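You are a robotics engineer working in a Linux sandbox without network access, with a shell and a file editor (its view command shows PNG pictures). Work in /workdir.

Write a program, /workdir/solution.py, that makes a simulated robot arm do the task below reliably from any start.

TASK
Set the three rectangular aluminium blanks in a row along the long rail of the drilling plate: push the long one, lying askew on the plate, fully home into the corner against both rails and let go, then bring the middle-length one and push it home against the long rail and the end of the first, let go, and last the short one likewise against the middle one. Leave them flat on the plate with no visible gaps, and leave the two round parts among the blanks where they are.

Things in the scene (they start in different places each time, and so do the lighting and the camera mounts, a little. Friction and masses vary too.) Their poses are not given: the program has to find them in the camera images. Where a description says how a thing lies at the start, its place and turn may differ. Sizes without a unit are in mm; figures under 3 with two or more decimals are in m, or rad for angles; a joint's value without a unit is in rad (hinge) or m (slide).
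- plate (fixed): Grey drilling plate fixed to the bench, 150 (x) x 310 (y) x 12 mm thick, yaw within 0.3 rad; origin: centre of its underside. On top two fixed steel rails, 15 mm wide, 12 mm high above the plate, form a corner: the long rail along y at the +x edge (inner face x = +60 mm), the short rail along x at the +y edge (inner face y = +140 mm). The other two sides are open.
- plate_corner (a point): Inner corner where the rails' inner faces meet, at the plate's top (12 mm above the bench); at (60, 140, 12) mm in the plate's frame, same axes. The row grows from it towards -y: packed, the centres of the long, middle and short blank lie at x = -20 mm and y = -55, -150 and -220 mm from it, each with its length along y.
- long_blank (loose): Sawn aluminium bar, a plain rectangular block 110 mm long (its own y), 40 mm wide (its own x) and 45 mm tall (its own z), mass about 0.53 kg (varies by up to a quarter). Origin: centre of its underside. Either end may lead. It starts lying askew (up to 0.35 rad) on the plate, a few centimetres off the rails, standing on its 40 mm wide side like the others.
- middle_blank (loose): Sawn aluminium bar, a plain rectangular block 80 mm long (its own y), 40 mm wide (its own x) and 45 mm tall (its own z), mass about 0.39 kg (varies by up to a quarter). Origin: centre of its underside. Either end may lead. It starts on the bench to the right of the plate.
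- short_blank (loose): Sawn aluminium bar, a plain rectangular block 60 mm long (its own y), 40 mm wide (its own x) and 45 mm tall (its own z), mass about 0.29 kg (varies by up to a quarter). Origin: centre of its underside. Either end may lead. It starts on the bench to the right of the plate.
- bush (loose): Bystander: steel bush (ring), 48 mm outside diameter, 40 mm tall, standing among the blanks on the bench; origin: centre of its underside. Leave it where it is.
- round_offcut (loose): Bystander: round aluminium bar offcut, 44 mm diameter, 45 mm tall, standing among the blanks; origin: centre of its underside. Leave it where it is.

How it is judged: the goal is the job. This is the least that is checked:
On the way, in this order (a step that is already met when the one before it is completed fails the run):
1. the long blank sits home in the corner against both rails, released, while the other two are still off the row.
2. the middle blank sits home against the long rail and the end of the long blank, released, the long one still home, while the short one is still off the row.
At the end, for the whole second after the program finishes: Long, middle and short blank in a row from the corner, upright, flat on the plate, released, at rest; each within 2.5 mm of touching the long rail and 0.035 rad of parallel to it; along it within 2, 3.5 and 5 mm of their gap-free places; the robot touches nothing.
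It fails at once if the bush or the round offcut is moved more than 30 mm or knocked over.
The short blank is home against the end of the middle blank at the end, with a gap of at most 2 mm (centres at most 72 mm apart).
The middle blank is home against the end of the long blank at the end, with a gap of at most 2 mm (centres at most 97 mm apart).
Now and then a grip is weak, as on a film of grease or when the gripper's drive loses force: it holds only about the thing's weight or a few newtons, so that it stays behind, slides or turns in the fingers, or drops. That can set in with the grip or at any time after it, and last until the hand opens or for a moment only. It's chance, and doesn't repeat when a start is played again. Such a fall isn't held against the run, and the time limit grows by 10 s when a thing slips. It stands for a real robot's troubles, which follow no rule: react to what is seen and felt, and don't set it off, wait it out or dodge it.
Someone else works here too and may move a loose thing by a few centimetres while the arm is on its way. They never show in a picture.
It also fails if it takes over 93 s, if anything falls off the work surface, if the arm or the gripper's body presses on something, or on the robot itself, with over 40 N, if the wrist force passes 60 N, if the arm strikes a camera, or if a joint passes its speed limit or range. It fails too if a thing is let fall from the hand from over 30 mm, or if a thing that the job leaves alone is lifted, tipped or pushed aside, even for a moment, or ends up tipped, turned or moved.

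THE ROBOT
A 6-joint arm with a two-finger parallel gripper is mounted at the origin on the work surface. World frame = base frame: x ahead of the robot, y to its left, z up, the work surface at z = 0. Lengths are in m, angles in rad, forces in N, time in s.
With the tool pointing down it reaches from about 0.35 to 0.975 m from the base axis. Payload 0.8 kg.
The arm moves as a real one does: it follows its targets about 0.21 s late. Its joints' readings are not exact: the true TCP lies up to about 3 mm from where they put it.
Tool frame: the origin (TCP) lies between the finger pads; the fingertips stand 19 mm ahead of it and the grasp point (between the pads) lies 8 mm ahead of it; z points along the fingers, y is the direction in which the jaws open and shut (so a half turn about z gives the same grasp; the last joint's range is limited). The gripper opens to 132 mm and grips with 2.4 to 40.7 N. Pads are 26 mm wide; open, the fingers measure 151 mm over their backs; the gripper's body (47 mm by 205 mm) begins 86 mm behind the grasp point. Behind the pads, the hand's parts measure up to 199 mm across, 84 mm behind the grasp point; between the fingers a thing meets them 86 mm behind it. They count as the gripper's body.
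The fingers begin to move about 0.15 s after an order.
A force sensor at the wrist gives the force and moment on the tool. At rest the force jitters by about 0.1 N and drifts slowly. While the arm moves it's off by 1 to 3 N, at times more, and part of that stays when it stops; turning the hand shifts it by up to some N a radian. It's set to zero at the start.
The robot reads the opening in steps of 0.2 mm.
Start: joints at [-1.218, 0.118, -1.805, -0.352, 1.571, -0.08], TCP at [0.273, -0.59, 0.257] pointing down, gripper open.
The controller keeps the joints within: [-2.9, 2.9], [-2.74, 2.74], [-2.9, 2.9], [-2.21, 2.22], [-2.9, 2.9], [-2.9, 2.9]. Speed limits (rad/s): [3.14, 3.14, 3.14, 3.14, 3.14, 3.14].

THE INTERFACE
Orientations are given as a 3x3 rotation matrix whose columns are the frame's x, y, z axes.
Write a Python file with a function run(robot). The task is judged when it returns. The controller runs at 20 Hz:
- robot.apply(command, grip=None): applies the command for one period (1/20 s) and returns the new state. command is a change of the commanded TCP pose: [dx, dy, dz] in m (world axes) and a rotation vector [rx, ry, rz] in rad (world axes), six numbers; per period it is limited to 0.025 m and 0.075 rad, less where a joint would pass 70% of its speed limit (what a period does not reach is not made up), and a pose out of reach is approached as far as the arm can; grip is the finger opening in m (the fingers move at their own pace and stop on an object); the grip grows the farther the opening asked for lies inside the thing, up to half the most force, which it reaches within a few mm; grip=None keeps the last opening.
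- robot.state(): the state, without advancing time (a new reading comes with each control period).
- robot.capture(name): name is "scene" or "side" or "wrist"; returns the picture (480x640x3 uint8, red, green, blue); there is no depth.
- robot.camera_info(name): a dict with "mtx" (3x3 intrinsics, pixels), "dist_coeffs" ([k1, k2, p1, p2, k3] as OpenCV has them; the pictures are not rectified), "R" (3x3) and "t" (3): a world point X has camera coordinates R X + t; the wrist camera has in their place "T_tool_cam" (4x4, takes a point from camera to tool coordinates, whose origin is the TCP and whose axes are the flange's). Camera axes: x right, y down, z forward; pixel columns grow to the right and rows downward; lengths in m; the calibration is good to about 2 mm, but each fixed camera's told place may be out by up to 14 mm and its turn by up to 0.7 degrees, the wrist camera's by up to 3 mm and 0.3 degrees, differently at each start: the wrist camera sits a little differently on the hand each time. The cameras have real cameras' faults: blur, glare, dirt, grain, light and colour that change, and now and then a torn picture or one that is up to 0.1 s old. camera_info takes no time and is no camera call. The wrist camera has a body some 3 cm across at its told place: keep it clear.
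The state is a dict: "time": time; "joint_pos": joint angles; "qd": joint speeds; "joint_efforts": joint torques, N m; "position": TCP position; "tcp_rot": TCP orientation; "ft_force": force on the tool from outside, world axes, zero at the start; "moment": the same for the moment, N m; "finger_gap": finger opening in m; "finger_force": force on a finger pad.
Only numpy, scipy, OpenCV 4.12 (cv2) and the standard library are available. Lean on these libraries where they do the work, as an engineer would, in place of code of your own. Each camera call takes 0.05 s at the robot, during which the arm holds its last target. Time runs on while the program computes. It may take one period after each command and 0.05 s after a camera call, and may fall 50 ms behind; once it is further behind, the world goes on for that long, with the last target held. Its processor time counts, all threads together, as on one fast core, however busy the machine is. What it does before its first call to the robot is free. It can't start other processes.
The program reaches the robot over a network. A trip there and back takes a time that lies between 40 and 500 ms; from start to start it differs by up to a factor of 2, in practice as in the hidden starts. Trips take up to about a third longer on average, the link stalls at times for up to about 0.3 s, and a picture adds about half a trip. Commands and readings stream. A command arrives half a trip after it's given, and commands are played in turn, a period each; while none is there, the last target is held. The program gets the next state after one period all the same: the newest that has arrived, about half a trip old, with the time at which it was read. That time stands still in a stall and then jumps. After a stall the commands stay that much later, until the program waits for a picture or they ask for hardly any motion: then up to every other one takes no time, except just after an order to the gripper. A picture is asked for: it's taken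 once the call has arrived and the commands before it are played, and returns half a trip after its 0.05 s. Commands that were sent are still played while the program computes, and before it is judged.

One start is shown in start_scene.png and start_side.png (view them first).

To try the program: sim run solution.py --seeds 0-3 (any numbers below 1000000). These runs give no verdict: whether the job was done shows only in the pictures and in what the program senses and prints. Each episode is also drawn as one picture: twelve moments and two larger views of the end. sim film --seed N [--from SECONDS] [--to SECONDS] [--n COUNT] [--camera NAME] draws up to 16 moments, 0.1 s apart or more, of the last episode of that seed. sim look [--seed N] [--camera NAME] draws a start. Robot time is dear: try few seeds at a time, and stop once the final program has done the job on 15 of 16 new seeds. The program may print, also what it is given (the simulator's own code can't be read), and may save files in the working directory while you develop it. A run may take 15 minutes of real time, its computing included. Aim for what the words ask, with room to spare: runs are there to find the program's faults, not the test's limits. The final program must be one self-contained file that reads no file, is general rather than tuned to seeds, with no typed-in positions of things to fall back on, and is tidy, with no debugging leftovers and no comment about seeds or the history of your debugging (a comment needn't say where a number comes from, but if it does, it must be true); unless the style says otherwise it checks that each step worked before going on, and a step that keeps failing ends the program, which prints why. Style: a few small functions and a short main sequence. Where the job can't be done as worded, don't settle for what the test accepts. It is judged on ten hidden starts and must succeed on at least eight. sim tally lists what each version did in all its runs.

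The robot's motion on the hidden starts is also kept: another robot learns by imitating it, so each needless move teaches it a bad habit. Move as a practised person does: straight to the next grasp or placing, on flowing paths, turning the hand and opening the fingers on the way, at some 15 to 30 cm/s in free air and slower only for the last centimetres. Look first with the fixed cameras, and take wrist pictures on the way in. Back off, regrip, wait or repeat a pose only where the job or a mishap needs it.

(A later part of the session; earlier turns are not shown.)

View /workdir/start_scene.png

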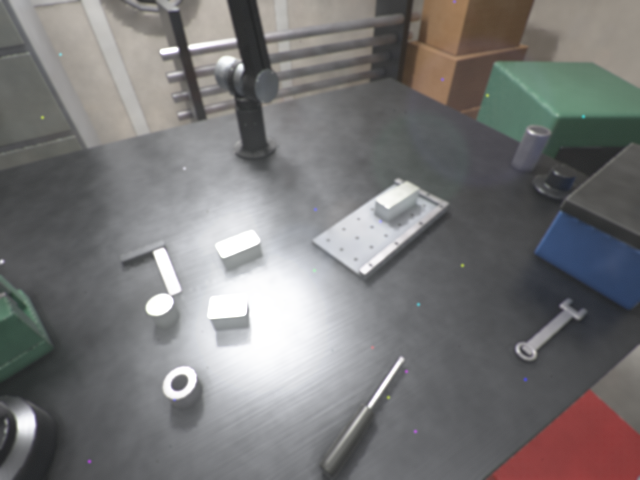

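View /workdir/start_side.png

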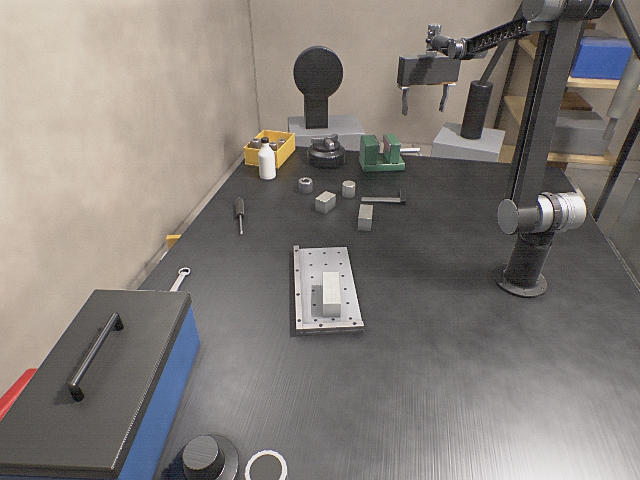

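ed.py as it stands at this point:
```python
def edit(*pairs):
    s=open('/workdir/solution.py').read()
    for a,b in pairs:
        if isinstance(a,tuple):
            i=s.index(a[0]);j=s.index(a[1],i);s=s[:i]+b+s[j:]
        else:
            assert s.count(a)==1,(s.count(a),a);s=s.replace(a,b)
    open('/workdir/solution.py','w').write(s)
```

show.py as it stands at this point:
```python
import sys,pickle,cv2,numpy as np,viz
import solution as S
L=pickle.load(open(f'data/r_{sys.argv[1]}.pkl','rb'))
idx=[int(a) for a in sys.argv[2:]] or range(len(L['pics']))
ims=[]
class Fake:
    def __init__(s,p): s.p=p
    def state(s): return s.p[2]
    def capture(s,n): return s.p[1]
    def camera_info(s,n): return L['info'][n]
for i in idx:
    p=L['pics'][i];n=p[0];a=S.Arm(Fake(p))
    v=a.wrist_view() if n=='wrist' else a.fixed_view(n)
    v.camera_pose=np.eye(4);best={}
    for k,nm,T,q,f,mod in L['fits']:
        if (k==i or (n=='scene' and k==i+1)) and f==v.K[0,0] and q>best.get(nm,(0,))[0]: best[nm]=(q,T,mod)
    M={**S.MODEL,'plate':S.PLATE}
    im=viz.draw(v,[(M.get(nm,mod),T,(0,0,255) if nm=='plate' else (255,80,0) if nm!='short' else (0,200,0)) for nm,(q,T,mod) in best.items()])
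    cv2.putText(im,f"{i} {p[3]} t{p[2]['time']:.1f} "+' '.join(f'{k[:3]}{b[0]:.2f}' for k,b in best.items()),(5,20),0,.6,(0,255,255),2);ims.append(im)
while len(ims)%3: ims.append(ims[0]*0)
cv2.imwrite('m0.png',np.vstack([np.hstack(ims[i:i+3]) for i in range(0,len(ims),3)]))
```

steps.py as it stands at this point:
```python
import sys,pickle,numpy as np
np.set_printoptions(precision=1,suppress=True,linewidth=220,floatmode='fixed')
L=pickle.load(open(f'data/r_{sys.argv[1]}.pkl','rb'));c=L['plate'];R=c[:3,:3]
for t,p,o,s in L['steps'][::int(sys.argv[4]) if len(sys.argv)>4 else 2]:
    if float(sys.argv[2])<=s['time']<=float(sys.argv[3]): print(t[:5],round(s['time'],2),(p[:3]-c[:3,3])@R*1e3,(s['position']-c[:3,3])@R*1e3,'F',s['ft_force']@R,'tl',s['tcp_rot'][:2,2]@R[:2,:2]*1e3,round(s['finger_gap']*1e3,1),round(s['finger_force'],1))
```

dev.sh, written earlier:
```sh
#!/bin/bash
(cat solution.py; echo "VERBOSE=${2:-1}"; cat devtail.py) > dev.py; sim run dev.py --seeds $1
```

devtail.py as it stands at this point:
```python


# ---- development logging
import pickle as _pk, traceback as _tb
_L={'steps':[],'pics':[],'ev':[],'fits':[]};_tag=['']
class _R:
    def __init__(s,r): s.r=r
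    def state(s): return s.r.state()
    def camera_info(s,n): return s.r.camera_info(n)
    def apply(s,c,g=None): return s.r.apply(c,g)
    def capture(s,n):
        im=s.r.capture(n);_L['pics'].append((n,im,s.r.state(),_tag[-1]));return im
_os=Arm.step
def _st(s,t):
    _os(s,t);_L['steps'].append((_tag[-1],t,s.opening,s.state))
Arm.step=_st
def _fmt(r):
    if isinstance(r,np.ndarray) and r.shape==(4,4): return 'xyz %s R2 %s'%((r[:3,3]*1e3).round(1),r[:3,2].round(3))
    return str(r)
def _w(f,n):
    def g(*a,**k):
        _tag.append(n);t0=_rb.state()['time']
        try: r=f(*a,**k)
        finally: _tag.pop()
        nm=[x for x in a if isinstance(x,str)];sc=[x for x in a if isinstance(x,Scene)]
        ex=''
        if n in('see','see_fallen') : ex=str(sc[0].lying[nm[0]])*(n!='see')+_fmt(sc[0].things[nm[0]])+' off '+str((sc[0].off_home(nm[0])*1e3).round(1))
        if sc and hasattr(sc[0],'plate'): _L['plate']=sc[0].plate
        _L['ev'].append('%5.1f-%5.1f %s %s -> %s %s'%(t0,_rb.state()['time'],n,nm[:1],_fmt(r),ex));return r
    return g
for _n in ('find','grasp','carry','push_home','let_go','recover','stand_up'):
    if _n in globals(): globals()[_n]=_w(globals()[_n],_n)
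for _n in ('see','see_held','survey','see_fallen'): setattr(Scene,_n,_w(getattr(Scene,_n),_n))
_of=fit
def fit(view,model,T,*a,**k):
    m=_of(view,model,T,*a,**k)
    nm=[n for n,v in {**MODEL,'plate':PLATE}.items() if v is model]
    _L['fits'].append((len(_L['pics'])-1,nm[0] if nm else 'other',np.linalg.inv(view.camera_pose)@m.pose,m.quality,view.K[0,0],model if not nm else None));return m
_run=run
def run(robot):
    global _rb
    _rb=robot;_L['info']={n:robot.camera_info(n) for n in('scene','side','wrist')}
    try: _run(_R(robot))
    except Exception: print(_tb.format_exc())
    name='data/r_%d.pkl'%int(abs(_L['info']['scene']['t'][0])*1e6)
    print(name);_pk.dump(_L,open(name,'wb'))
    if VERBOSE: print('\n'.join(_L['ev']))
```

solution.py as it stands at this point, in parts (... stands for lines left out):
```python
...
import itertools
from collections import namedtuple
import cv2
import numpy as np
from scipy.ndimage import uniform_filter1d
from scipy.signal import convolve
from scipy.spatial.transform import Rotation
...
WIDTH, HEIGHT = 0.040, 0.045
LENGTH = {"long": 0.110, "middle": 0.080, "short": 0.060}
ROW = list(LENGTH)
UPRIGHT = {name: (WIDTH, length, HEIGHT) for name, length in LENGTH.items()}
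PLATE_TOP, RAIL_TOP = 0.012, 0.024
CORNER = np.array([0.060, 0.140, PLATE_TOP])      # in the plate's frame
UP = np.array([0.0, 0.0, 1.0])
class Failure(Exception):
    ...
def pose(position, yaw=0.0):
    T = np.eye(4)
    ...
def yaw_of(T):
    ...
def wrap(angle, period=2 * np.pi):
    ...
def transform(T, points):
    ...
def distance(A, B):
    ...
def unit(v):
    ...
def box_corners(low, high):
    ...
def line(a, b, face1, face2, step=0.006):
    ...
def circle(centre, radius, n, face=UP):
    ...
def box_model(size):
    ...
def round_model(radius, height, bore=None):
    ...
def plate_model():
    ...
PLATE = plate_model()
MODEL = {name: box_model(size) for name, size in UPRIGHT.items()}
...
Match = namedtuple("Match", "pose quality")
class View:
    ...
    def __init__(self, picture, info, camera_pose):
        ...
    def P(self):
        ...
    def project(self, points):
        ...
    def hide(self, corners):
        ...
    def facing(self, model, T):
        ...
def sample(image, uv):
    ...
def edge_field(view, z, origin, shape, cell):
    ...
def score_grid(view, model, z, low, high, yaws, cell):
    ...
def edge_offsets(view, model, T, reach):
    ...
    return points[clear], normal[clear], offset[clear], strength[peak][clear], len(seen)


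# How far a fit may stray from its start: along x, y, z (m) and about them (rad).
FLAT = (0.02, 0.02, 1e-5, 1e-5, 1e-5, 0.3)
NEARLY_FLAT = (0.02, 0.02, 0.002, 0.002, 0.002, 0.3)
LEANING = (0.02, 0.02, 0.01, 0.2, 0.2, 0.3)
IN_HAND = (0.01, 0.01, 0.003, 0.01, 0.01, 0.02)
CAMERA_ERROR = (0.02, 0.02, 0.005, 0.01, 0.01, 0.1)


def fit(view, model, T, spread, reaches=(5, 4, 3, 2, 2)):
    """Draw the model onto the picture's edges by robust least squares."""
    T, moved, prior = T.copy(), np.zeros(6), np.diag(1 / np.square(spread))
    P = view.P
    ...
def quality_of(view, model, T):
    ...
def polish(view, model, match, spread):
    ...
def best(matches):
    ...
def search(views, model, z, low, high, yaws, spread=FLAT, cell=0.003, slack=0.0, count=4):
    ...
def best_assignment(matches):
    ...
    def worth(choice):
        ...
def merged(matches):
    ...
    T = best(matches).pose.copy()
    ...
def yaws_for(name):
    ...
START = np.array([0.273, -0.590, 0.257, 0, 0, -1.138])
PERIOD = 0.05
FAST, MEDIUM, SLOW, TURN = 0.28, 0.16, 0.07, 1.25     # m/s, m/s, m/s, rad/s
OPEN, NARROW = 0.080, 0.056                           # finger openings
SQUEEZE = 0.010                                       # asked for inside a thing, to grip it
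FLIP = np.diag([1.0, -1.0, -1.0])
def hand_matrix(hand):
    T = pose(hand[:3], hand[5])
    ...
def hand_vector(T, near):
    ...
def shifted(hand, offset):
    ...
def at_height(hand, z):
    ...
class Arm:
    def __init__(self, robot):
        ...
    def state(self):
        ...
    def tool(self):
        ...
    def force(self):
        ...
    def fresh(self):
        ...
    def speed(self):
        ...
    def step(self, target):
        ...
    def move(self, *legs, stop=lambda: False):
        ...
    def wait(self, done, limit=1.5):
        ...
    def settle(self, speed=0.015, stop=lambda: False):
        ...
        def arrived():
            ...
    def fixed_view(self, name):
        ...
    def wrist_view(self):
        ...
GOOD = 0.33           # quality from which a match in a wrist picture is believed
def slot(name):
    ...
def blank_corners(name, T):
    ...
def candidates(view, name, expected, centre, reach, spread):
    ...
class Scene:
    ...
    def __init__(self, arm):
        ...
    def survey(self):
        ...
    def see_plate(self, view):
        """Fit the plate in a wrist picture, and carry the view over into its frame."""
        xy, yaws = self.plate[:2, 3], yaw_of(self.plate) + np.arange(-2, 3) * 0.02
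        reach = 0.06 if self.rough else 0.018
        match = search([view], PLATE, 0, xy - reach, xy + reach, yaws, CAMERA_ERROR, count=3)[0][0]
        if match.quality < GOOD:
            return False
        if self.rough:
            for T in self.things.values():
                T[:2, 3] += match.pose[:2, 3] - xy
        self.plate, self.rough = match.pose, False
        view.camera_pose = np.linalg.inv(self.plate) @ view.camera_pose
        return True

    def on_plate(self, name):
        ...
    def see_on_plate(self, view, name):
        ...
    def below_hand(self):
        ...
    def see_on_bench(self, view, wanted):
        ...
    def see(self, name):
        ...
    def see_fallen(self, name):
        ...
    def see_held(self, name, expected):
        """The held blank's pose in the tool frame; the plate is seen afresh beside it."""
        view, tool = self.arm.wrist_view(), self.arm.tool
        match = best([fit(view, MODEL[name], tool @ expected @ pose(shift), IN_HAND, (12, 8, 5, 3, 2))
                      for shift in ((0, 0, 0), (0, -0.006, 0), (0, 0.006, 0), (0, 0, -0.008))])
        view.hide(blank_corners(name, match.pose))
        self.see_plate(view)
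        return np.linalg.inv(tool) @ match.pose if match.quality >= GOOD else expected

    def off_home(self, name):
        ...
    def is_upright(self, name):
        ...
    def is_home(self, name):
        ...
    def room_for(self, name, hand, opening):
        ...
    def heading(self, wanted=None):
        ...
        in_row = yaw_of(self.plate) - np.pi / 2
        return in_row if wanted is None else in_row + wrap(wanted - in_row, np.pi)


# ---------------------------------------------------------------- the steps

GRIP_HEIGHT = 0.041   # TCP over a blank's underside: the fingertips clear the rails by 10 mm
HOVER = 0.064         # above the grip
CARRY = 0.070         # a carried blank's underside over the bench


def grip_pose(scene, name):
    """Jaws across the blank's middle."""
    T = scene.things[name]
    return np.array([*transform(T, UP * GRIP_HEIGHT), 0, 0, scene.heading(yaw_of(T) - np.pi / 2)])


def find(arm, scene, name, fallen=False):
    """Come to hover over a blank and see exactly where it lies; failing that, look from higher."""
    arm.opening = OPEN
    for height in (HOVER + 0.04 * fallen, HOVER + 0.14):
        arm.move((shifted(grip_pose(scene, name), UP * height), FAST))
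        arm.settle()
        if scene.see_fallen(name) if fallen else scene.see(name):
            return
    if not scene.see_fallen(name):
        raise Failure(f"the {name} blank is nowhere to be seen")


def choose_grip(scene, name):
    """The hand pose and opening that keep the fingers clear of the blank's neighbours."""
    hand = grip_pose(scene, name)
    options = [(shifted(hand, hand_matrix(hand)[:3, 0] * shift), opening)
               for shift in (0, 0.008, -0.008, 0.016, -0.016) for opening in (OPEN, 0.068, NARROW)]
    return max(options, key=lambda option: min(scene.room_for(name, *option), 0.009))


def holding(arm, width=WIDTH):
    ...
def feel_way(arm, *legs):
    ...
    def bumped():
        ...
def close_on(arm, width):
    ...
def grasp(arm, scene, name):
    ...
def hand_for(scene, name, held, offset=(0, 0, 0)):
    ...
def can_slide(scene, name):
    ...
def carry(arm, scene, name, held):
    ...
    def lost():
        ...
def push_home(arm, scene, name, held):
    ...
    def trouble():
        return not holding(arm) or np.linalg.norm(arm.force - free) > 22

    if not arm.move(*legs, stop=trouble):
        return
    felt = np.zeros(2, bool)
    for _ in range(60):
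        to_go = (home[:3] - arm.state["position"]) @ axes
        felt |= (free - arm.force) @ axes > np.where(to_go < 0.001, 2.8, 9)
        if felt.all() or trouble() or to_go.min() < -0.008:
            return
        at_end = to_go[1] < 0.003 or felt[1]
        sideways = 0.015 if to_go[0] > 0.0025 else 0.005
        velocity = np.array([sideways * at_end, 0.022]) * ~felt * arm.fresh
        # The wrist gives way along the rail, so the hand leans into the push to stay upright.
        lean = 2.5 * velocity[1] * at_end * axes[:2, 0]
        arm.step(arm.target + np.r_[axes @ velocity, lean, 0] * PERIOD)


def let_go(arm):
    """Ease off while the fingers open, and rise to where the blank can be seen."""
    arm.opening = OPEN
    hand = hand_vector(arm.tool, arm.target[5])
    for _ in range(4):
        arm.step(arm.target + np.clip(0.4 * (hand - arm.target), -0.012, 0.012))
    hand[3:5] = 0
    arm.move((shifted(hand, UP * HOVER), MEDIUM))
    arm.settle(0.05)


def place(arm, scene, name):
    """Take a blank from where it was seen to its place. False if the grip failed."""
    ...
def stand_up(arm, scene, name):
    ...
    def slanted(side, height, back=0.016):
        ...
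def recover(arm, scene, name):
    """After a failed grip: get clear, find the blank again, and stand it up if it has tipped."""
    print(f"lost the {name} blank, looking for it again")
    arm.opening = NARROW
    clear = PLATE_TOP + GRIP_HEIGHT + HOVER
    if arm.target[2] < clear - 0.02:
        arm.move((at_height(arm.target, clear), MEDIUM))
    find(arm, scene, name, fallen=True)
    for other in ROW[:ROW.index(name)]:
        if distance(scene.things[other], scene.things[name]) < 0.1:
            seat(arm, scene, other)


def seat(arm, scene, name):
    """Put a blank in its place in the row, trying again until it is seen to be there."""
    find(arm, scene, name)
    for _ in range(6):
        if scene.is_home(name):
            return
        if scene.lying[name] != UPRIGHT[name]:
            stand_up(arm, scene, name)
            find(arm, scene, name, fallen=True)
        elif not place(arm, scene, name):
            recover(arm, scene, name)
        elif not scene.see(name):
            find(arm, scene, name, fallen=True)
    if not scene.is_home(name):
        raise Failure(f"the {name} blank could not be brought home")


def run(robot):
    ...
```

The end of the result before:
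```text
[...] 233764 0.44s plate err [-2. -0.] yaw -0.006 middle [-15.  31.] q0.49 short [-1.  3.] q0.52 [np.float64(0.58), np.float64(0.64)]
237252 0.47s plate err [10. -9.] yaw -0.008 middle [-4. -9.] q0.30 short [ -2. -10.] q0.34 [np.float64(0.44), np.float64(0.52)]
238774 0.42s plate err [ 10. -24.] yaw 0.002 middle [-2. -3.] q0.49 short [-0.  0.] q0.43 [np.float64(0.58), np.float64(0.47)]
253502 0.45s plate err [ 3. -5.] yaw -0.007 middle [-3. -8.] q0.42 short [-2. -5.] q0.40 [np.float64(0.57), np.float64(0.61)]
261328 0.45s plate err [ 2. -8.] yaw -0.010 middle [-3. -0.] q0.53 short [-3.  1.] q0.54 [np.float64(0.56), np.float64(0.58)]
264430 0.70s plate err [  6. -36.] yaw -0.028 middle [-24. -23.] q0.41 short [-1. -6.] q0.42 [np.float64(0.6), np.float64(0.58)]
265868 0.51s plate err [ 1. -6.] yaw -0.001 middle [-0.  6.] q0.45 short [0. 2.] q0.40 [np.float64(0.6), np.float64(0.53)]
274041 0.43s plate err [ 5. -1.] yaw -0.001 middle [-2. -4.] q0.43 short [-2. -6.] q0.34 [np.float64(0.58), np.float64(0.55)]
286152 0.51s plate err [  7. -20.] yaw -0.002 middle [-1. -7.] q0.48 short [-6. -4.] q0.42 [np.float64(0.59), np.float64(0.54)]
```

```bash
cd /workdir; python3 - <<'E'
from ed import edit
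edit(("yaw_of(self.plate) + np.arange(-2, 3) * 0.02","yaw_of(self.plate) + np.arange(-3, 4) * 0.02"))
E
cat > inj_tip.py <<'E'

_seat=seat;_done=set()
def seat(arm,scene,name):
    if name!='long' and name not in _done:
        _done.add(name);find(arm,scene,name);T=scene.things[name]
        on_side=name=='middle';L=LENGTH[name]
        width,heading=(L,scene.heading(yaw_of(T))) if on_side else (WIDTH,scene.heading(yaw_of(T)+np.pi/2))
        ja=np.array([-np.sin(heading),np.cos(heading)])
        def sl(side,h):
            hand=np.array([*T[:3,3]+UP*h,*ja*side*np.pi/4,heading]);return shifted(hand,-.016*hand_matrix(hand)[:3,2])
        arm.opening=width+.026
        feel_way(arm,(sl(1,.1),MEDIUM),(sl(1,.0225),SLOW));close_on(arm,width)
        arm.move((sl(1,.056),SLOW),(sl(-1,.056),SLOW));feel_way(arm,(sl(-1,.021 if on_side else L/2+.001),SLOW))
        arm.opening=width+.026;arm.wait(lambda:False,.4);arm.move((sl(-1,.12),MEDIUM))
        _f=find;globals()['find']=lambda a,s,n,fallen=False:_f(a,s,n,True)
        _find1=globals()['find']
        def once(a,s,n,fallen=False):
            globals()['find']=_f;return _f(a,s,n,True)
        globals()['find']=once
    return _seat(arm,scene,name)
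E
cat > inj_drop.py <<'E'

_carry=carry;_done=set()
def carry(arm,scene,name,held):
    if name not in _done and name!='long':
        _done.add(name);n=[0];st=arm.step
        k=int(abs(scene.plate[0,3])*1e5)%22+(16 if name=='middle' else 14)
        def step(t):
            n[0]+=1
            if n[0]==k: arm.opening=.046
            st(t)
        arm.step=step
        try: return _carry(arm,scene,name,held)
        finally: del arm.step
    return _carry(arm,scene,name,held)
E
cat > devi.sh <<'E'
#!/bin/bash
(cat solution.py; echo "VERBOSE=1"; cat devtail.py $2) > devi.py; sim run devi.py --seeds $1
E
chmod +x devi.sh; ./devi.sh 7 inj_tip.py; ./devi.sh 10-11 inj_drop.py
```

```text
seed 7: ran (64.73 s, 1.64 s of it while the program computed)
  peaks (forces smoothed over 0.04 s; joint_speed as a share of its limit): {'wrist_N': 20.46, 'joint_speed': 0.7}
  printed:
    long blank home: -0.0 mm off the rail, -0.2 mm along it
    middle blank home: 0.0 mm off the rail, -1.0 mm along it
    short blank home: 0.1 mm off the rail, -0.9 mm along it
    data/r_261328.pkl
      0.0-  0.6 survey [] -> True 
      4.2-  4.4 see ['long'] -> True xyz [460.6 137.8  14.1] R2 [-0.    -0.002  1.   ] off [ 51.1  31.9 -77.9]
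      0.6-  4.4 find ['long'] -> None 
      4.4-  6.0 grasp ['long'] -> xyz [-0.2  0.  41.4] R2 [ 0.  0. -1.] 
      6.0-  6.2 see_held ['long'] -> xyz [-0.7 -1.7 46.1] R2 [-0.005 -0.    -1.   ] 
      6.2-  8.1 push_home ['long'] -> None 
      8.1-  9.3 let_go [] -> None 
      9.3-  9.5 see ['long'] -> True xyz [503.2 179.7  14.3] R2 [-0.002 -0.     1.   ] off [-0.  -0.2  1.2]
     11.8- 12.1 see ['middle'] -> True xyz [ 6.179e+02 -2.025e+02  4.000e-01] R2 [-0.  0.  1.] off [ -28.5  302.8 -268.3]
      9.5- 12.1 find ['middle'] -> None 
     23.5- 23.9 see_fallen ['middle'] -> True (0.04, 0.08, 0.045)xyz [ 626.1 -177.6    0. ] R2 [ 0. -0.  1.] off [-41.9 280.3 -65.3]
     21.3- 23.9 find ['middle'] -> None 
     23.9- 25.8 grasp ['middle'] -> xyz [-1.3  0.  41.5] R2 [ 0.  0. -1.] 
     25.8- 27.9 carry ['middle'] -> True 
     27.9- 28.1 see_held ['middle'] -> xyz [-1.6 -1.5 41.5] R2 [-0.003  0.001 -1.   ] 
     28.1- 29.9 push_home ['middle'] -> None 
     29.9- 31.1 let_go [] -> None 
     31.1- 31.2 see ['middle'] -> True xyz [523.7  87.   14.3] R2 [-0.003  0.001  1.   ] off [ 0.  -1.  -1.2]
     33.4- 33.6 see ['short'] -> True xyz [ 570. -297.   -0.] R2 [-0. -0.  1.] off [ 38.4 313.9 105.3]
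     31.2- 33.6 find ['short'] -> None 
     44.1- 44.6 see_fallen ['short'] -> True (0.04, 0.045, 0.06)xyz [ 5.682e+02 -2.941e+02  5.000e-01] R2 [ 0.014 -0.025  1.   ] off [ 39.4 310.6  98.2]
     42.5- 44.6 find ['short'] -> None 
     44.6- 53.2 stand_up ['short'] -> None 
     55.3- 55.6 see_fallen ['short'] -> True (0.04, 0.06, 0.045)xyz [ 5.683e+02 -2.961e+02  2.000e-01] R2 [ 0. -0.  1.] off [ 39.7 312.6  88.4]
     53.2- 55.6 find ['short'] -> None 
     55.6- 57.5 grasp ['short'] -> xyz [ 0.2  0.  41.8] R2 [ 0.  0. -1.] 
     57.5- 59.9 carry ['short'] -> True 
     59.9- 60.0 see_held ['short'] -> xyz [-2.2 -1.4 42.4] R2 [-0.003  0.    -1.   ] 
     60.0- 61.9 push_home ['short'] -> None 
     61.9- 63.1 let_go [] -> None 
     63.1- 63.3 see ['short'] -> True xyz [538.7  18.8  14.3] R2 [-0.001 -0.001  1.   ] off [ 0.1 -0.9  0.7]
seed 7 drawn, picture: /workdir/pics/film_25_7.png
1 run
seed 10: ran (57.43 s, 2.01 s of it while the program computed)
  peaks (forces smoothed over 0.04 s; joint_speed as a share of its limit): {'wrist_N': 23.76, 'joint_speed': 0.7}
  printed:
    long blank home: 0.6 mm off the rail, -0.5 mm along it
    lost the middle blank, looking for it again
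    middle blank home: 0.5 mm off the rail, -1.2 mm along it
    lost the short blank, looking for it again
    short blank home: 0.5 mm off the rail, -1.0 mm along it
    data/r_286152.pkl
      0.0-  0.6 survey [] -> True 
      4.4-  4.6 see ['long'] -> True xyz [571.4 142.9  11.7] R2 [-0.001 -0.001  1.   ] off [ 47.7  45.9 241.8]
      0.6-  4.6 find ['long'] -> None 
      4.6-  6.4 grasp ['long'] -> xyz [ 0.7  0.  41.4] R2 [ 0.  0. -1.] 
      6.4-  6.6 see_held ['long'] -> xyz [-0.7 -2.2 42.2] R2 [ 0.001  0.001 -1.   ] 
      6.6-  8.7 push_home ['long'] -> None 
      8.7-  9.9 let_go [] -> None 
      9.9- 10.1 see ['long'] -> True xyz [626.9 176.8  12. ] R2 [-0.002 -0.     1.   ] off [ 0.6 -0.5  2.8]
     12.7- 13.0 see ['middle'] -> True xyz [ 606.7 -311.8   -1.2] R2 [-0.  0.  1.] off [-84.2 386.2  19.6]
     10.1- 13.0 find ['middle'] -> None 
     13.0- 14.8 grasp ['middle'] -> xyz [-0.5  0.  41.6] R2 [ 0.  0. -1.] 
     14.8- 16.1 carry ['middle'] -> False 
     17.2- 17.6 see_fallen ['middle'] -> False (0.04, 0.08, 0.045)xyz [ 609.  -179.3   12. ] R2 [0. 0. 1.] off [-58.2 256.2  15.3]
     18.6- 19.0 see_fallen ['middle'] -> True (0.045, 0.08, 0.04)xyz [ 5.252e+02 -1.026e+02 -2.000e-01] R2 [0. 0. 1.] off [  40.1  199.2 -549.9]
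     16.1- 19.0 find ['middle'] -> None 
     16.1- 19.0 recover ['middle'] -> None 
     19.0- 28.1 stand_up ['middle'] -> None 
     30.2- 30.5 see_fallen ['middle'] -> True (0.04, 0.08, 0.045)xyz [ 5.327e+02 -1.058e+02 -4.000e-01] R2 [0. 0. 1.] off [  32.2  200.7 -598.6]
     28.1- 30.5 find ['middle'] -> None 
     30.5- 32.4 grasp ['middle'] -> xyz [ 1.8  0.  41.4] R2 [ 0.  0. -1.] 
     32.4- 34.5 carry ['middle'] -> True 
     34.5- 34.7 see_held ['middle'] -> xyz [ 1.6 -2.3 41.9] R2 [-0.003  0.    -1.   ] 
     34.7- 36.1 push_home ['middle'] -> None 
     36.1- 37.2 let_go [] -> None 
     37.2- 37.4 see ['middle'] -> True xyz [606.7  86.1  12. ] R2 [-0.001 -0.001  1.   ] off [ 0.5 -1.2  7.2]
     39.7- 40.0 see ['short'] -> True xyz [ 499.9 -302.5   -3.8] R2 [-0.  0.  1.] off [  22.5  331.2 1111.4]
     37.4- 40.0 find ['short'] -> None 
     40.0- 41.6 grasp ['short'] -> xyz [ 0.1  0.  41.6] R2 [ 0.  0. -1.] 
     41.6- 43.4 carry ['short'] -> False 
     44.5- 44.9 see_fallen ['short'] -> True (0.04, 0.06, 0.045)xyz [552.9 -76.3   1.8] R2 [-0.045 -0.126  0.991] off [18.7 98.9  0.9]
     43.4- 44.9 find ['short'] -> None 
     43.4- 44.9 recover ['short'] -> None 
     44.9- 46.8 grasp ['short'] -> xyz [-6.8  0.  41.1] R2 [ 0.  0. -1.] 
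     46.8- 48.5 carry ['short'] -> True 
     48.5- 48.6 see_held ['short'] -> xyz [-11.1  -1.9  49.3] R2 [-0.     0.001 -1.   ] 
     48.7- 50.1 push_home ['short'] -> None 
     50.1- 51.3 let_go [] -> None 
     51.3- 51.5 see ['short'] -> True xyz [590.2  13.9  12. ] R2 [-0.002 -0.002  1.   ] off [  1.8   1.5 -13.7]
     51.5- 53.1 grasp ['short'] -> xyz [ 0.1  0.  41.2] R2 [ 0.  0. -1.] 
     53.1- 53.3 see_held ['short'] -> xyz [-1.1 -2.4 42.9] R2 [ 0.001  0.002 -1.   ] 
     53.3- 54.8 push_home ['short'] -> None 
     54.8- 55.9 let_go [] -> None 
     55.9- 56.1 see ['short'] -> True xyz [591.9  16.2  12. ] R2 [-0.002 -0.001  1.   ] off [ 0.5 -1.  13.1]
seed 11: ran (40.08 s, 1.42 s of it while the program computed)
  peaks (forces smoothed over 0.04 s; joint_speed as a share of its limit): {'wrist_N': 8.28, 'joint_speed': 0.61}
  printed:
    long blank home: 0.1 mm off the rail, -0.1 mm along it
    lost the middle blank, looking for it again
    middle blank home: 0.2 mm off the rail, -0.6 mm along it
    lost the short blank, looking for it again
    short blank home: 0.1 mm off the rail, -0.9 mm along it
    data/r_206613.pkl
      0.0-  0.6 survey [] -> True 
      4.4-  4.6 see ['long'] -> True xyz [564.  155.3  12.1] R2 [ 0.001 -0.001  1.   ] off [  48.1   29.3 -324.6]
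      0.6-  4.6 find ['long'] -> None 
      4.6-  6.5 grasp ['long'] -> xyz [-0.1  0.  41.9] R2 [ 0.  0. -1.] 
      6.5-  6.7 see_held ['long'] -> xyz [-0.5 -0.3 47.8] R2 [-0.004 -0.001 -1.   ] 
      6.7-  8.8 push_home ['long'] -> None 
      8.8-  9.9 let_go [] -> None 
      9.9- 10.2 see ['long'] -> True xyz [601.1 197.5  12.5] R2 [ 0.    -0.001  1.   ] off [ 0.1 -0.1  3.8]
     12.8- 13.1 see ['middle'] -> True xyz [ 638.6 -299.2   -1.8] R2 [0. 0. 1.] off [ 107.2  391.4 -402.7]
     10.2- 13.1 find ['middle'] -> None 
     13.1- 14.8 grasp ['middle'] -> xyz [ 0.6  0.  42. ] R2 [ 0.  0. -1.] 
     14.8- 16.9 carry ['middle'] -> False 
     18.1- 18.5 see_fallen ['middle'] -> True (0.04, 0.08, 0.045)xyz [609.3  35.5  12.8] R2 [-0.    -0.003  1.   ] off [  39.9   61.1 -114.7]
     16.9- 18.5 find ['middle'] -> None 
     16.9- 18.5 recover ['middle'] -> None 
     18.5- 20.5 grasp ['middle'] -> xyz [ 0.1  0.  41.7] R2 [ 0.  0. -1.] 
     20.5- 20.7 see_held ['middle'] -> xyz [-1.1 -0.1 47.9] R2 [-0.004  0.    -1.   ] 
     20.7- 23.0 push_home ['middle'] -> None 
     23.0- 24.2 let_go [] -> None 
     24.2- 24.4 see ['middle'] -> True xyz [628.6 106.6  12.5] R2 [-0.    -0.001  1.   ] off [ 0.2 -0.6  9.3]
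     26.3- 26.6 see ['short'] -> True xyz [ 545.  -228.7   -2.3] R2 [-0.  0.  1.] off [176.7 226.5  57.7]
     24.4- 26.6 find ['short'] -> None 
     26.6- 28.3 grasp ['short'] -> xyz [ 0.7  0.  41.8] R2 [ 0.  0. -1.] 
     28.3- 30.0 carry ['short'] -> False 
     31.5- 32.0 see_fallen ['short'] -> True (0.04, 0.06, 0.045)xyz [646.9  37.   11. ] R2 [-0.001  0.002  1.   ] off [  1.4   0.6 -38.5]
     30.6- 32.0 find ['short'] -> None 
     33.2- 33.3 see ['middle'] -> True xyz [629.8 106.5  12.9] R2 [-0.001 -0.001  1.   ] off [ 0.4 -0.9 -0.5]
     32.0- 33.3 find ['middle'] -> None 
     30.0- 33.3 recover ['short'] -> None 
     33.3- 35.5 grasp ['short'] -> xyz [-0.7  0.  41.9] R2 [ 0.  0. -1.] 
     35.5- 35.7 see_held ['short'] -> xyz [-2.   0.3 42.6] R2 [-0.004  0.001 -1.   ] 
     35.7- 37.4 push_home ['short'] -> None 
     37.4- 38.5 let_go [] -> None 
     38.5- 38.8 see ['short'] -> True xyz [649.1  39.   12.7] R2 [-0.    -0.001  1.   ] off [ 0.1 -0.9 10.6]
seed 10 drawn, picture: /workdir/pics/film_27_10.png
seed 11 drawn, picture: /workdir/pics/film_27_11.png
2 run
```

```bash
cd /workdir; python3 show.py 206613 3 7 8 ; cp m0.png m1.png; python3 show.py 286152 6 7 12; python3 -c "
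import cv2,numpy as np
cv2.imwrite('m0.png',np.vstack([cv2.imread('m1.png'),cv2.imread('m0.png')]))
import pickle
for f in('261328','286152','206613'):
  L=pickle.load(open(f'data/r_{f}.pkl','rb'))
  print([(t,round(s['time'],1),int(np.abs(s['qd']).argmax()),round(np.abs(s['qd']).max(),2)) for t,p,o,s in L['steps'] if np.abs(s['qd']).max()>1.7])
"; sim film --seed 7 --from 12 --to 22 --n 12 --camera scene
```

View /workdir/m0.png

```text
[]
[('let_go', 55.0, 4, np.float64(1.97)), ('let_go', 55.1, 4, np.float64(1.99))]
[('let_go', 9.0, 4, np.float64(1.91)), ('let_go', 23.3, 4, np.float64(1.82))]
picture: /workdir/pics/part_0_7.png
```

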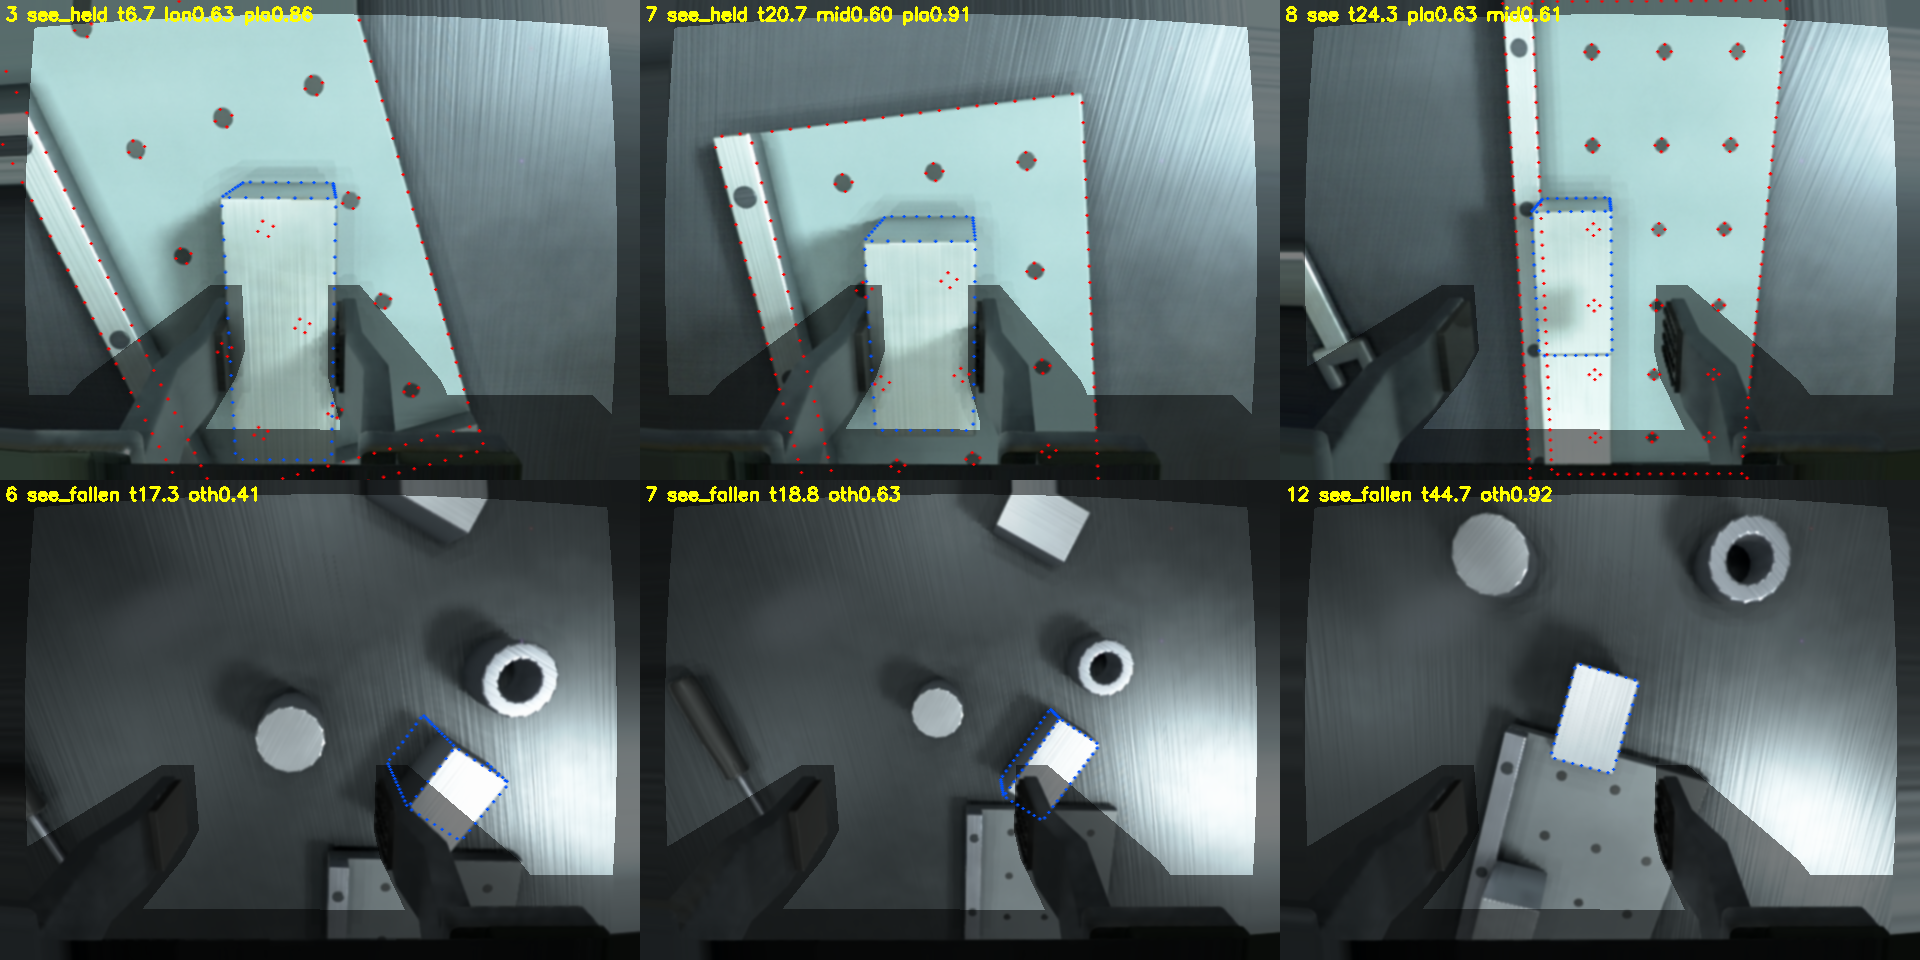

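View /workdir/pics/part_0_7.png

```bash
cd /workdir; python3 steps.py 286152 53.6 55.4 ;python3 steps.py 286152 19 30 8
```

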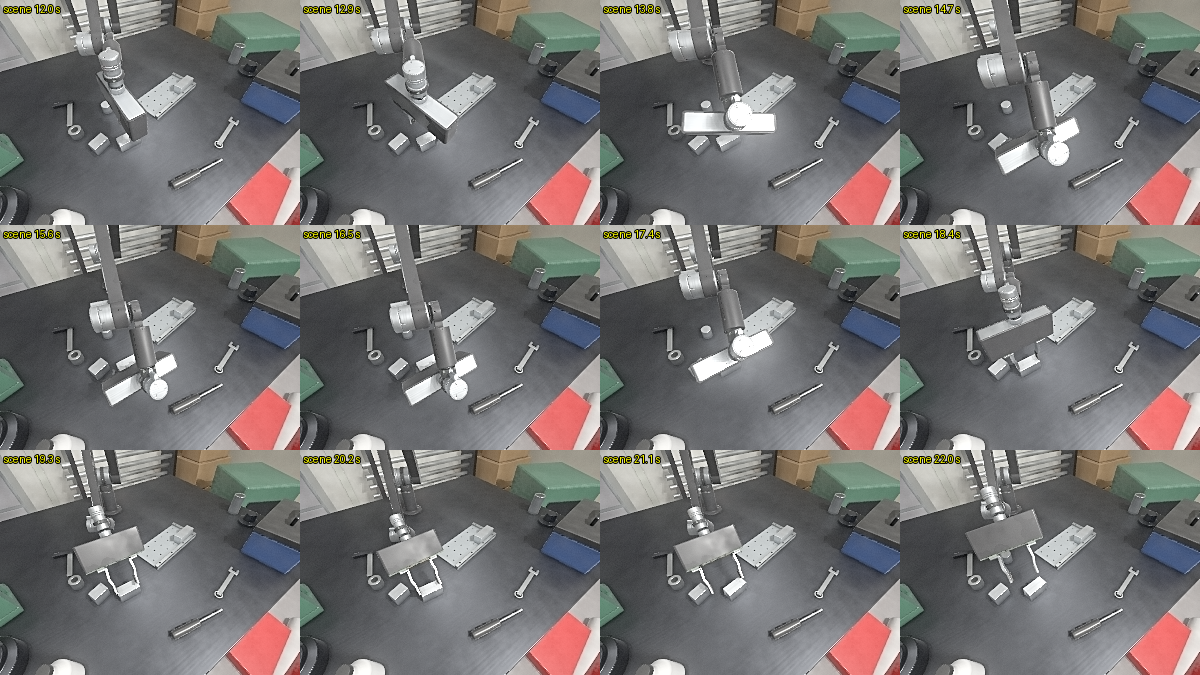

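```text
push_ 53.65 [ 33.3 -80.3  55.5] [ 36.8 -81.2  53.3] F [-4.2 -0.4  7.0] tl [-0.5 -1.6] 40.0 20.3
push_ 53.75 [ 33.4 -79.1  55.5] [ 36.8 -81.2  53.3] F [0.9 1.1 1.7] tl [0.6 1.0] 40.0 20.3
push_ 53.85 [ 33.9 -76.9  55.5] [ 35.3 -81.6  53.3] F [0.4 0.8 1.3] tl [-0.5  0.8] 40.0 20.3
push_ 53.95 [ 34.9 -74.7  55.5] [ 34.0 -81.7  53.3] F [0.4 0.1 0.2] tl [-1.7 -0.3] 40.0 20.3
push_ 54.05 [ 36.4 -72.5  55.5] [ 33.5 -81.4  53.3] F [ 0.3  0.4 -0.0] tl [-3.1  1.2] 40.0 20.3
push_ 54.15 [ 37.9 -70.4  55.5] [ 33.5 -81.4  53.4] F [ 0.7 -0.1  0.1] tl [-3.5  4.0] 40.0 20.3
push_ 54.25 [ 39.4 -68.2  55.4] [ 33.0 -79.5  53.4] F [ 0.7 -0.2  0.3] tl [-3.8  4.1] 40.0 20.3
push_ 54.34 [ 40.9 -66.0  55.4] [ 33.0 -79.4  53.4] F [-0.6 -2.3 -0.2] tl [-4.6  1.4] 40.0 20.3
push_ 54.45 [ 42.5 -63.8  55.4] [ 34.3 -79.3  53.4] F [-1.4 -6.2 -1.4] tl [-4.9 -1.2] 40.0 20.3
push_ 54.55 [ 43.5 -63.8  55.4] [ 36.4 -79.3  53.4] F [-1.7 -6.3 -0.9] tl [-3.7 -3.1] 40.0 20.3
push_ 54.64 [ 44.0 -63.8  55.4] [ 37.0 -79.2  53.3] F [-8.8 -8.9  6.6] tl [-5.0 -4.3] 40.0 20.3
push_ 54.75 [ 44.5 -63.8  55.4] [ 37.1 -79.2  53.3] F [-13.7 -10.2  11.6] tl [-6.9 -5.1] 40.0 20.3
let_g 54.85 [ 39.7 -73.6  54.1] [ 37.1 -79.2  53.3] F [-16.5 -10.5  13.9] tl [-8.0 -5.4] 40.0 20.3
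let_g 54.94 [ 38.0 -77.2  53.6] [ 37.1 -79.2  53.3] F [-15.5 -10.4  13.7] tl [-8.5 -5.4] 40.0 20.3
let_g 55.04 [ 38.0 -77.2  55.2] [ 37.8 -59.6  56.7] F [0.1 2.5 2.8] tl [-5.1 61.4] 49.7 0.0
let_g 55.15 [ 37.9 -77.5  63.1] [ 36.3 -66.0  54.1] F [-1.3 -3.3 -0.9] tl [-7.1 13.9] 70.7 0.0
let_g 55.25 [ 37.7 -77.9  77.5] [ 39.1 -72.9  55.7] F [ 2.2  0.2 -0.3] tl [-6.0 13.7] 78.8 0.0
let_g 55.35 [ 37.5 -78.4  93.4] [ 36.9 -77.8  59.2] F [ 0.9 -0.2 -1.1] tl [-11.2   1.0] 79.8 0.0
stand 19.17 [  96.2 -264.6  254.5] [  97.8 -266.3  257.5] F [-0.3  0.1 -0.2] tl [-0.3  0.2] 80.0 0.0
stand 19.57 [  69.5 -249.1  218.4] [  90.2 -269.0  248.7] F [ 0.3 -1.3  0.0] tl [ 78.8 -49.8] 105.8 0.0
stand 19.97 [  40.6 -232.4  179.5] [  64.9 -245.6  211.2] F [ 0.1 -1.3  0.4] tl [ 248.1 -136.6] 106.0 0.0
stand 20.37 [  11.8 -215.7  140.6] [  38.1 -227.7  176.3] F [ 1.9 -0.7 -1.3] tl [ 420.1 -236.3] 106.0 0.0
stand 20.77 [  -9.7 -203.2  104.5] [  11.7 -209.8  136.2] F [ 1.2 -1.1 -1.6] tl [ 564.7 -323.4] 106.0 0.0
stand 21.17 [  -9.9 -203.2   76.6] [  -0.9 -200.1  103.5] F [ 0.8 -0.7 -0.2] tl [ 617.3 -351.1] 106.0 0.0
stand 21.57 [  -9.9 -203.2   48.8] [ -10.5 -202.9   67.3] F [ 0.8 -0.6 -0.1] tl [ 602.8 -366.7] 106.0 0.0
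stand 21.97 [  -9.9 -203.3   31.4] [ -10.3 -203.2   40.1] F [ 0.6 -1.3 -0.3] tl [ 602.3 -369.0] 106.0 0.0
stand 22.37 [  -9.9 -203.3   31.4] [  -7.4 -200.0   34.8] F [ 2.9 -0.5  3.8] tl [ 612.8 -357.9] 94.8 2.1
stand 22.77 [  -9.9 -203.2   38.1] [  -9.0 -204.6   32.2] F [ 1.1 -0.9  0.3] tl [ 602.4 -372.1] 80.0 20.3
stand 23.17 [  -9.8 -203.2   63.5] [ -11.5 -203.9   44.6] F [ 1.1 -1.6 -2.8] tl [ 596.8 -368.0] 80.0 20.3
stand 23.57 [  -7.2 -204.8   67.4] [ -10.0 -200.3   64.9] F [ 1.0 -0.5 -2.8] tl [ 556.9 -339.6] 80.0 20.3
stand 23.97 [  -4.2 -206.7   67.4] [ -13.6 -200.5   61.5] F [-0.3  0.2 -3.5] tl [ 385.3 -243.4] 80.0 20.3
stand 24.36 [  -1.2 -208.5   67.4] [ -12.2 -203.3   60.2] F [ 0.8 -0.8 -3.0] tl [ 189.8 -134.3] 80.0 20.3
stand 24.77 [   1.8 -210.4   67.4] [ -10.3 -205.9   59.8] F [ 0.3 -0.3 -2.8] tl [-24.8 -11.9] 80.0 20.3
stand 25.17 [   4.9 -212.2   67.4] [  -6.4 -211.2   63.7] F [-1.0 -0.3 -3.4] tl [-226.9   98.3] 80.0 20.3
stand 25.57 [   7.9 -214.1   67.4] [  -3.0 -213.3   64.1] F [ 0.1 -0.6 -3.1] tl [-422.7  213.9] 80.0 20.3
stand 25.97 [   9.4 -215.0   67.3] [   0.6 -215.6   64.5] F [ 0.1 -0.4 -2.9] tl [-581.9  310.0] 80.0 20.3
stand 26.27 [   9.4 -215.1   47.9] [   6.0 -216.9   65.4] F [-0.6 -1.0 -2.3] tl [-603.8  351.8] 80.0 20.3
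stand 26.77 [   9.3 -215.1   34.9] [  10.5 -216.7   47.6] F [-0.2 -0.7 -1.7] tl [-601.4  367.4] 80.0 20.3
stand 27.17 [   9.3 -215.1   34.9] [  10.3 -216.1   37.0] F [-0.1 -0.1  0.8] tl [-601.0  371.2] 80.6 0.0
stand 27.57 [   9.4 -215.0   58.5] [   9.8 -215.9   36.6] F [ 0.0 -0.9  0.8] tl [-600.7  371.8] 106.0 0.0
stand 27.97 [   9.5 -214.9  116.9] [   6.4 -214.6   74.7] F [-0.2 -0.7  0.2] tl [-607.6  371.9] 106.0 0.0
find 28.37 [   8.9 -214.6  122.8] [   9.0 -215.0  118.5] F [-0.5 -0.1  0.4] tl [-602.0  369.2] 105.2 0.0
find 28.77 [   6.8 -213.3  128.0] [  12.0 -215.6  128.7] F [-0.3 -0.8 -0.1] tl [-535.6  331.2] 80.0 0.0
find 29.17 [   4.7 -211.9  133.3] [   9.8 -214.1  134.6] F [ 0.3 -0.0 -0.0] tl [-416.1  257.8] 80.0 0.0
find 29.56 [   2.6 -210.6  138.5] [   7.5 -212.5  140.2] F [-0.1  0.8  0.4] tl [-284.2  177.6] 80.0 0.0
find 29.97 [   0.4 -209.3  143.8] [   5.2 -210.8  145.8] F [-0.0  1.1  0.5] tl [-137.7   88.9] 80.0 0.0
```

```bash
cd /workdir; python3 - <<'E'
from ed import edit
edit(
(("def find(arm","def choose_grip"),'''def hover(arm, scene, name, height):
    arm.opening = OPEN
    arm.move((shifted(grip_pose(scene, name), UP * height), FAST))
    arm.settle()


def find(arm, scene, name):
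    """Come to hover over a blank and see exactly where it lies; failing that, look from higher."""
    for height in (HOVER, OVERVIEW):
        hover(arm, scene, name, height)
        if scene.see(name):
            return
    find_fallen(arm, scene, name)


def find_fallen(arm, scene, name):
    """Find a blank however it lies, believing only a view from right above it."""
    seen = True
    for _ in range(4):
        hover(arm, scene, name, HOVER + 0.03 if seen else OVERVIEW)
        seen = scene.see_fallen(name)
        if seen and distance(scene.things[name], arm.tool) < 0.045:
            return
    raise Failure(f"the {name} blank is nowhere to be seen")


'''),
("HOVER = 0.064         # above the grip\n","HOVER = 0.064         # above the grip, for a close look\nOVERVIEW = 0.20       # above the grip, for a wide one\n"),
("    find(arm, scene, name, fallen=True)\n    for other","    find_fallen(arm, scene, name)\n    for other"),
("name)\n            find(arm, scene, name, fallen=True)\n        elif not place","name)\n            find_fallen(arm, scene, name)\n        elif not place"),
("            find(arm, scene, name, fallen=True)\n","            find_fallen(arm, scene, name)\n"),
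(("        match = best([fit(view, MODEL[name], tool @ expected","        view.hide(blank_corners(name, match.pose))"),'''        start = tool @ expected
        matches = [fit(view, MODEL[name], start @ pose(shift), IN_HAND, (12, 8, 5, 3, 2))
                   for shift in ((0, 0, 0), (0, -0.006, 0), (0, 0.006, 0), (0, 0, -0.012))]
        # Its height shows only faintly, so a slip in the fingers needs good evidence.
        match = max(matches, key=lambda m: m.quality - 20 * abs(m.pose[2, 3] - start[2, 3]))
'''),
("IN_HAND = (0.01, 0.01, 0.003,","IN_HAND = (0.01, 0.01, 0.001,"),
(("        sideways = 0.015","        # The wrist gives"),'''        sideways = 0.014 if to_go[0] > 0.0028 else 0.004
        velocity = np.array([sideways, 0.015] if at_end else [0, 0.024]) * ~felt * arm.fresh
'''),
(("def let_go","    hand[3:5] = 0"),'''def let_go(arm):
    """Ease off the push, open the fingers, and rise to where the blank can be seen."""
    hand = hand_vector(arm.tool, arm.target[5])
    for count in range(6):
        if count == 3:
            arm.opening = OPEN
        arm.step(arm.target + np.clip(0.4 * (hand - arm.target), -0.02, 0.02) * (count < 4))
'''))
E
sed -i "s/'recover','stand_up'/'recover','stand_up','find_fallen'/" devtail.py
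./dev.sh 12-19 0
```

```text
seed 12: ran (32.08 s, 0.91 s of it while the program computed)
  peaks (forces smoothed over 0.04 s; joint_speed as a share of its limit): {'wrist_N': 18.51, 'joint_speed': 0.33}
  printed:
    long blank home: -0.2 mm off the rail, -0.0 mm along it
    middle blank home: -0.1 mm off the rail, -0.2 mm along it
    short blank home: -0.0 mm off the rail, -0.7 mm along it
    data/r_214738.pkl
seed 13: ran (32.86 s, 1.04 s of it while the program computed)
  peaks (forces smoothed over 0.04 s; joint_speed as a share of its limit): {'wrist_N': 36.97, 'joint_speed': 0.48}; upsets: ['middle_blank was moved 32 mm at 2.1 s']
  printed:
    long blank home: -0.8 mm off the rail, -0.5 mm along it
    middle blank home: -0.5 mm off the rail, -0.6 mm along it
    short blank home: -0.3 mm off the rail, -1.4 mm along it
    data/r_226848.pkl
seed 14: ran (30.61 s, 0.97 s of it while the program computed)
  peaks (forces smoothed over 0.04 s; joint_speed as a share of its limit): {'wrist_N': 11.59, 'joint_speed': 0.38}
  printed:
    long blank home: -0.3 mm off the rail, -0.1 mm along it
    middle blank home: -0.4 mm off the rail, -0.4 mm along it
    short blank home: -0.3 mm off the rail, -0.7 mm along it
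    data/r_262785.pkl
seed 15: ran (36.76 s, 1.22 s of it while the program computed)
  peaks (forces smoothed over 0.04 s; joint_speed as a share of its limit): {'wrist_N': 37.45, 'joint_speed': 0.43}
  printed:
    long blank home: -0.4 mm off the rail, -0.1 mm along it
    middle blank home: -0.3 mm off the rail, -0.5 mm along it
    short blank home: -0.1 mm off the rail, -1.0 mm along it
    data/r_280878.pkl
seed 16: ran (33.65 s, 1.3 s of it while the program computed)
  peaks (forces smoothed over 0.04 s; joint_speed as a share of its limit): {'wrist_N': 35.08, 'joint_speed': 1.06}; upsets: ['middle_blank was moved 20 mm at 2.1 s']
  printed:
    Stopped: the long blank could not be brought home
    data/r_266884.pkl
seed 17: ran (31.95 s, 0.97 s of it while the program computed)
  peaks (forces smoothed over 0.04 s; joint_speed as a share of its limit): {'wrist_N': 13.51, 'joint_speed': 0.32}
  printed:
    long blank home: 0.4 mm off the rail, -1.4 mm along it
    middle blank home: 0.3 mm off the rail, -1.1 mm along it
    short blank home: 0.1 mm off the rail, -1.0 mm along it
    data/r_250859.pkl
seed 18: ran (32.07 s, 1.04 s of it while the program computed)
  peaks (forces smoothed over 0.04 s; joint_speed as a share of its limit): {'wrist_N': 17.28, 'joint_speed': 0.31}; upsets: ['middle_blank was moved 35 mm at 11.6 s']
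  printed:
    long blank home: 0.3 mm off the rail, -0.3 mm along it
    middle blank home: 0.4 mm off the rail, -0.0 mm along it
    short blank home: 0.2 mm off the rail, -0.9 mm along it
    data/r_226416.pkl
seed 19: ran (31.59 s, 1.11 s of it while the program computed)
  peaks (forces smoothed over 0.04 s; joint_speed as a share of its limit): {'wrist_N': 13.33, 'joint_speed': 0.35}
  printed:
    long blank home: -0.4 mm off the rail, -0.3 mm along it
    middle blank home: -0.4 mm off the rail, -1.8 mm along it
    short blank home: -0.4 mm off the rail, -0.9 mm along it
    data/r_235645.pkl
seed 12 drawn, picture: /workdir/pics/film_35_12.png
seed 13 drawn, picture: /workdir/pics/film_35_13.png
seed 14 drawn, picture: /workdir/pics/film_35_14.png
seed 15 drawn, picture: /workdir/pics/film_35_15.png
seed 16 drawn, picture: /workdir/pics/film_35_16.png
seed 17 drawn, picture: /workdir/pics/film_35_17.png
seed 18 drawn, picture: /workdir/pics/film_35_18.png
seed 19 drawn, picture: /workdir/pics/film_35_19.png
8 run
```

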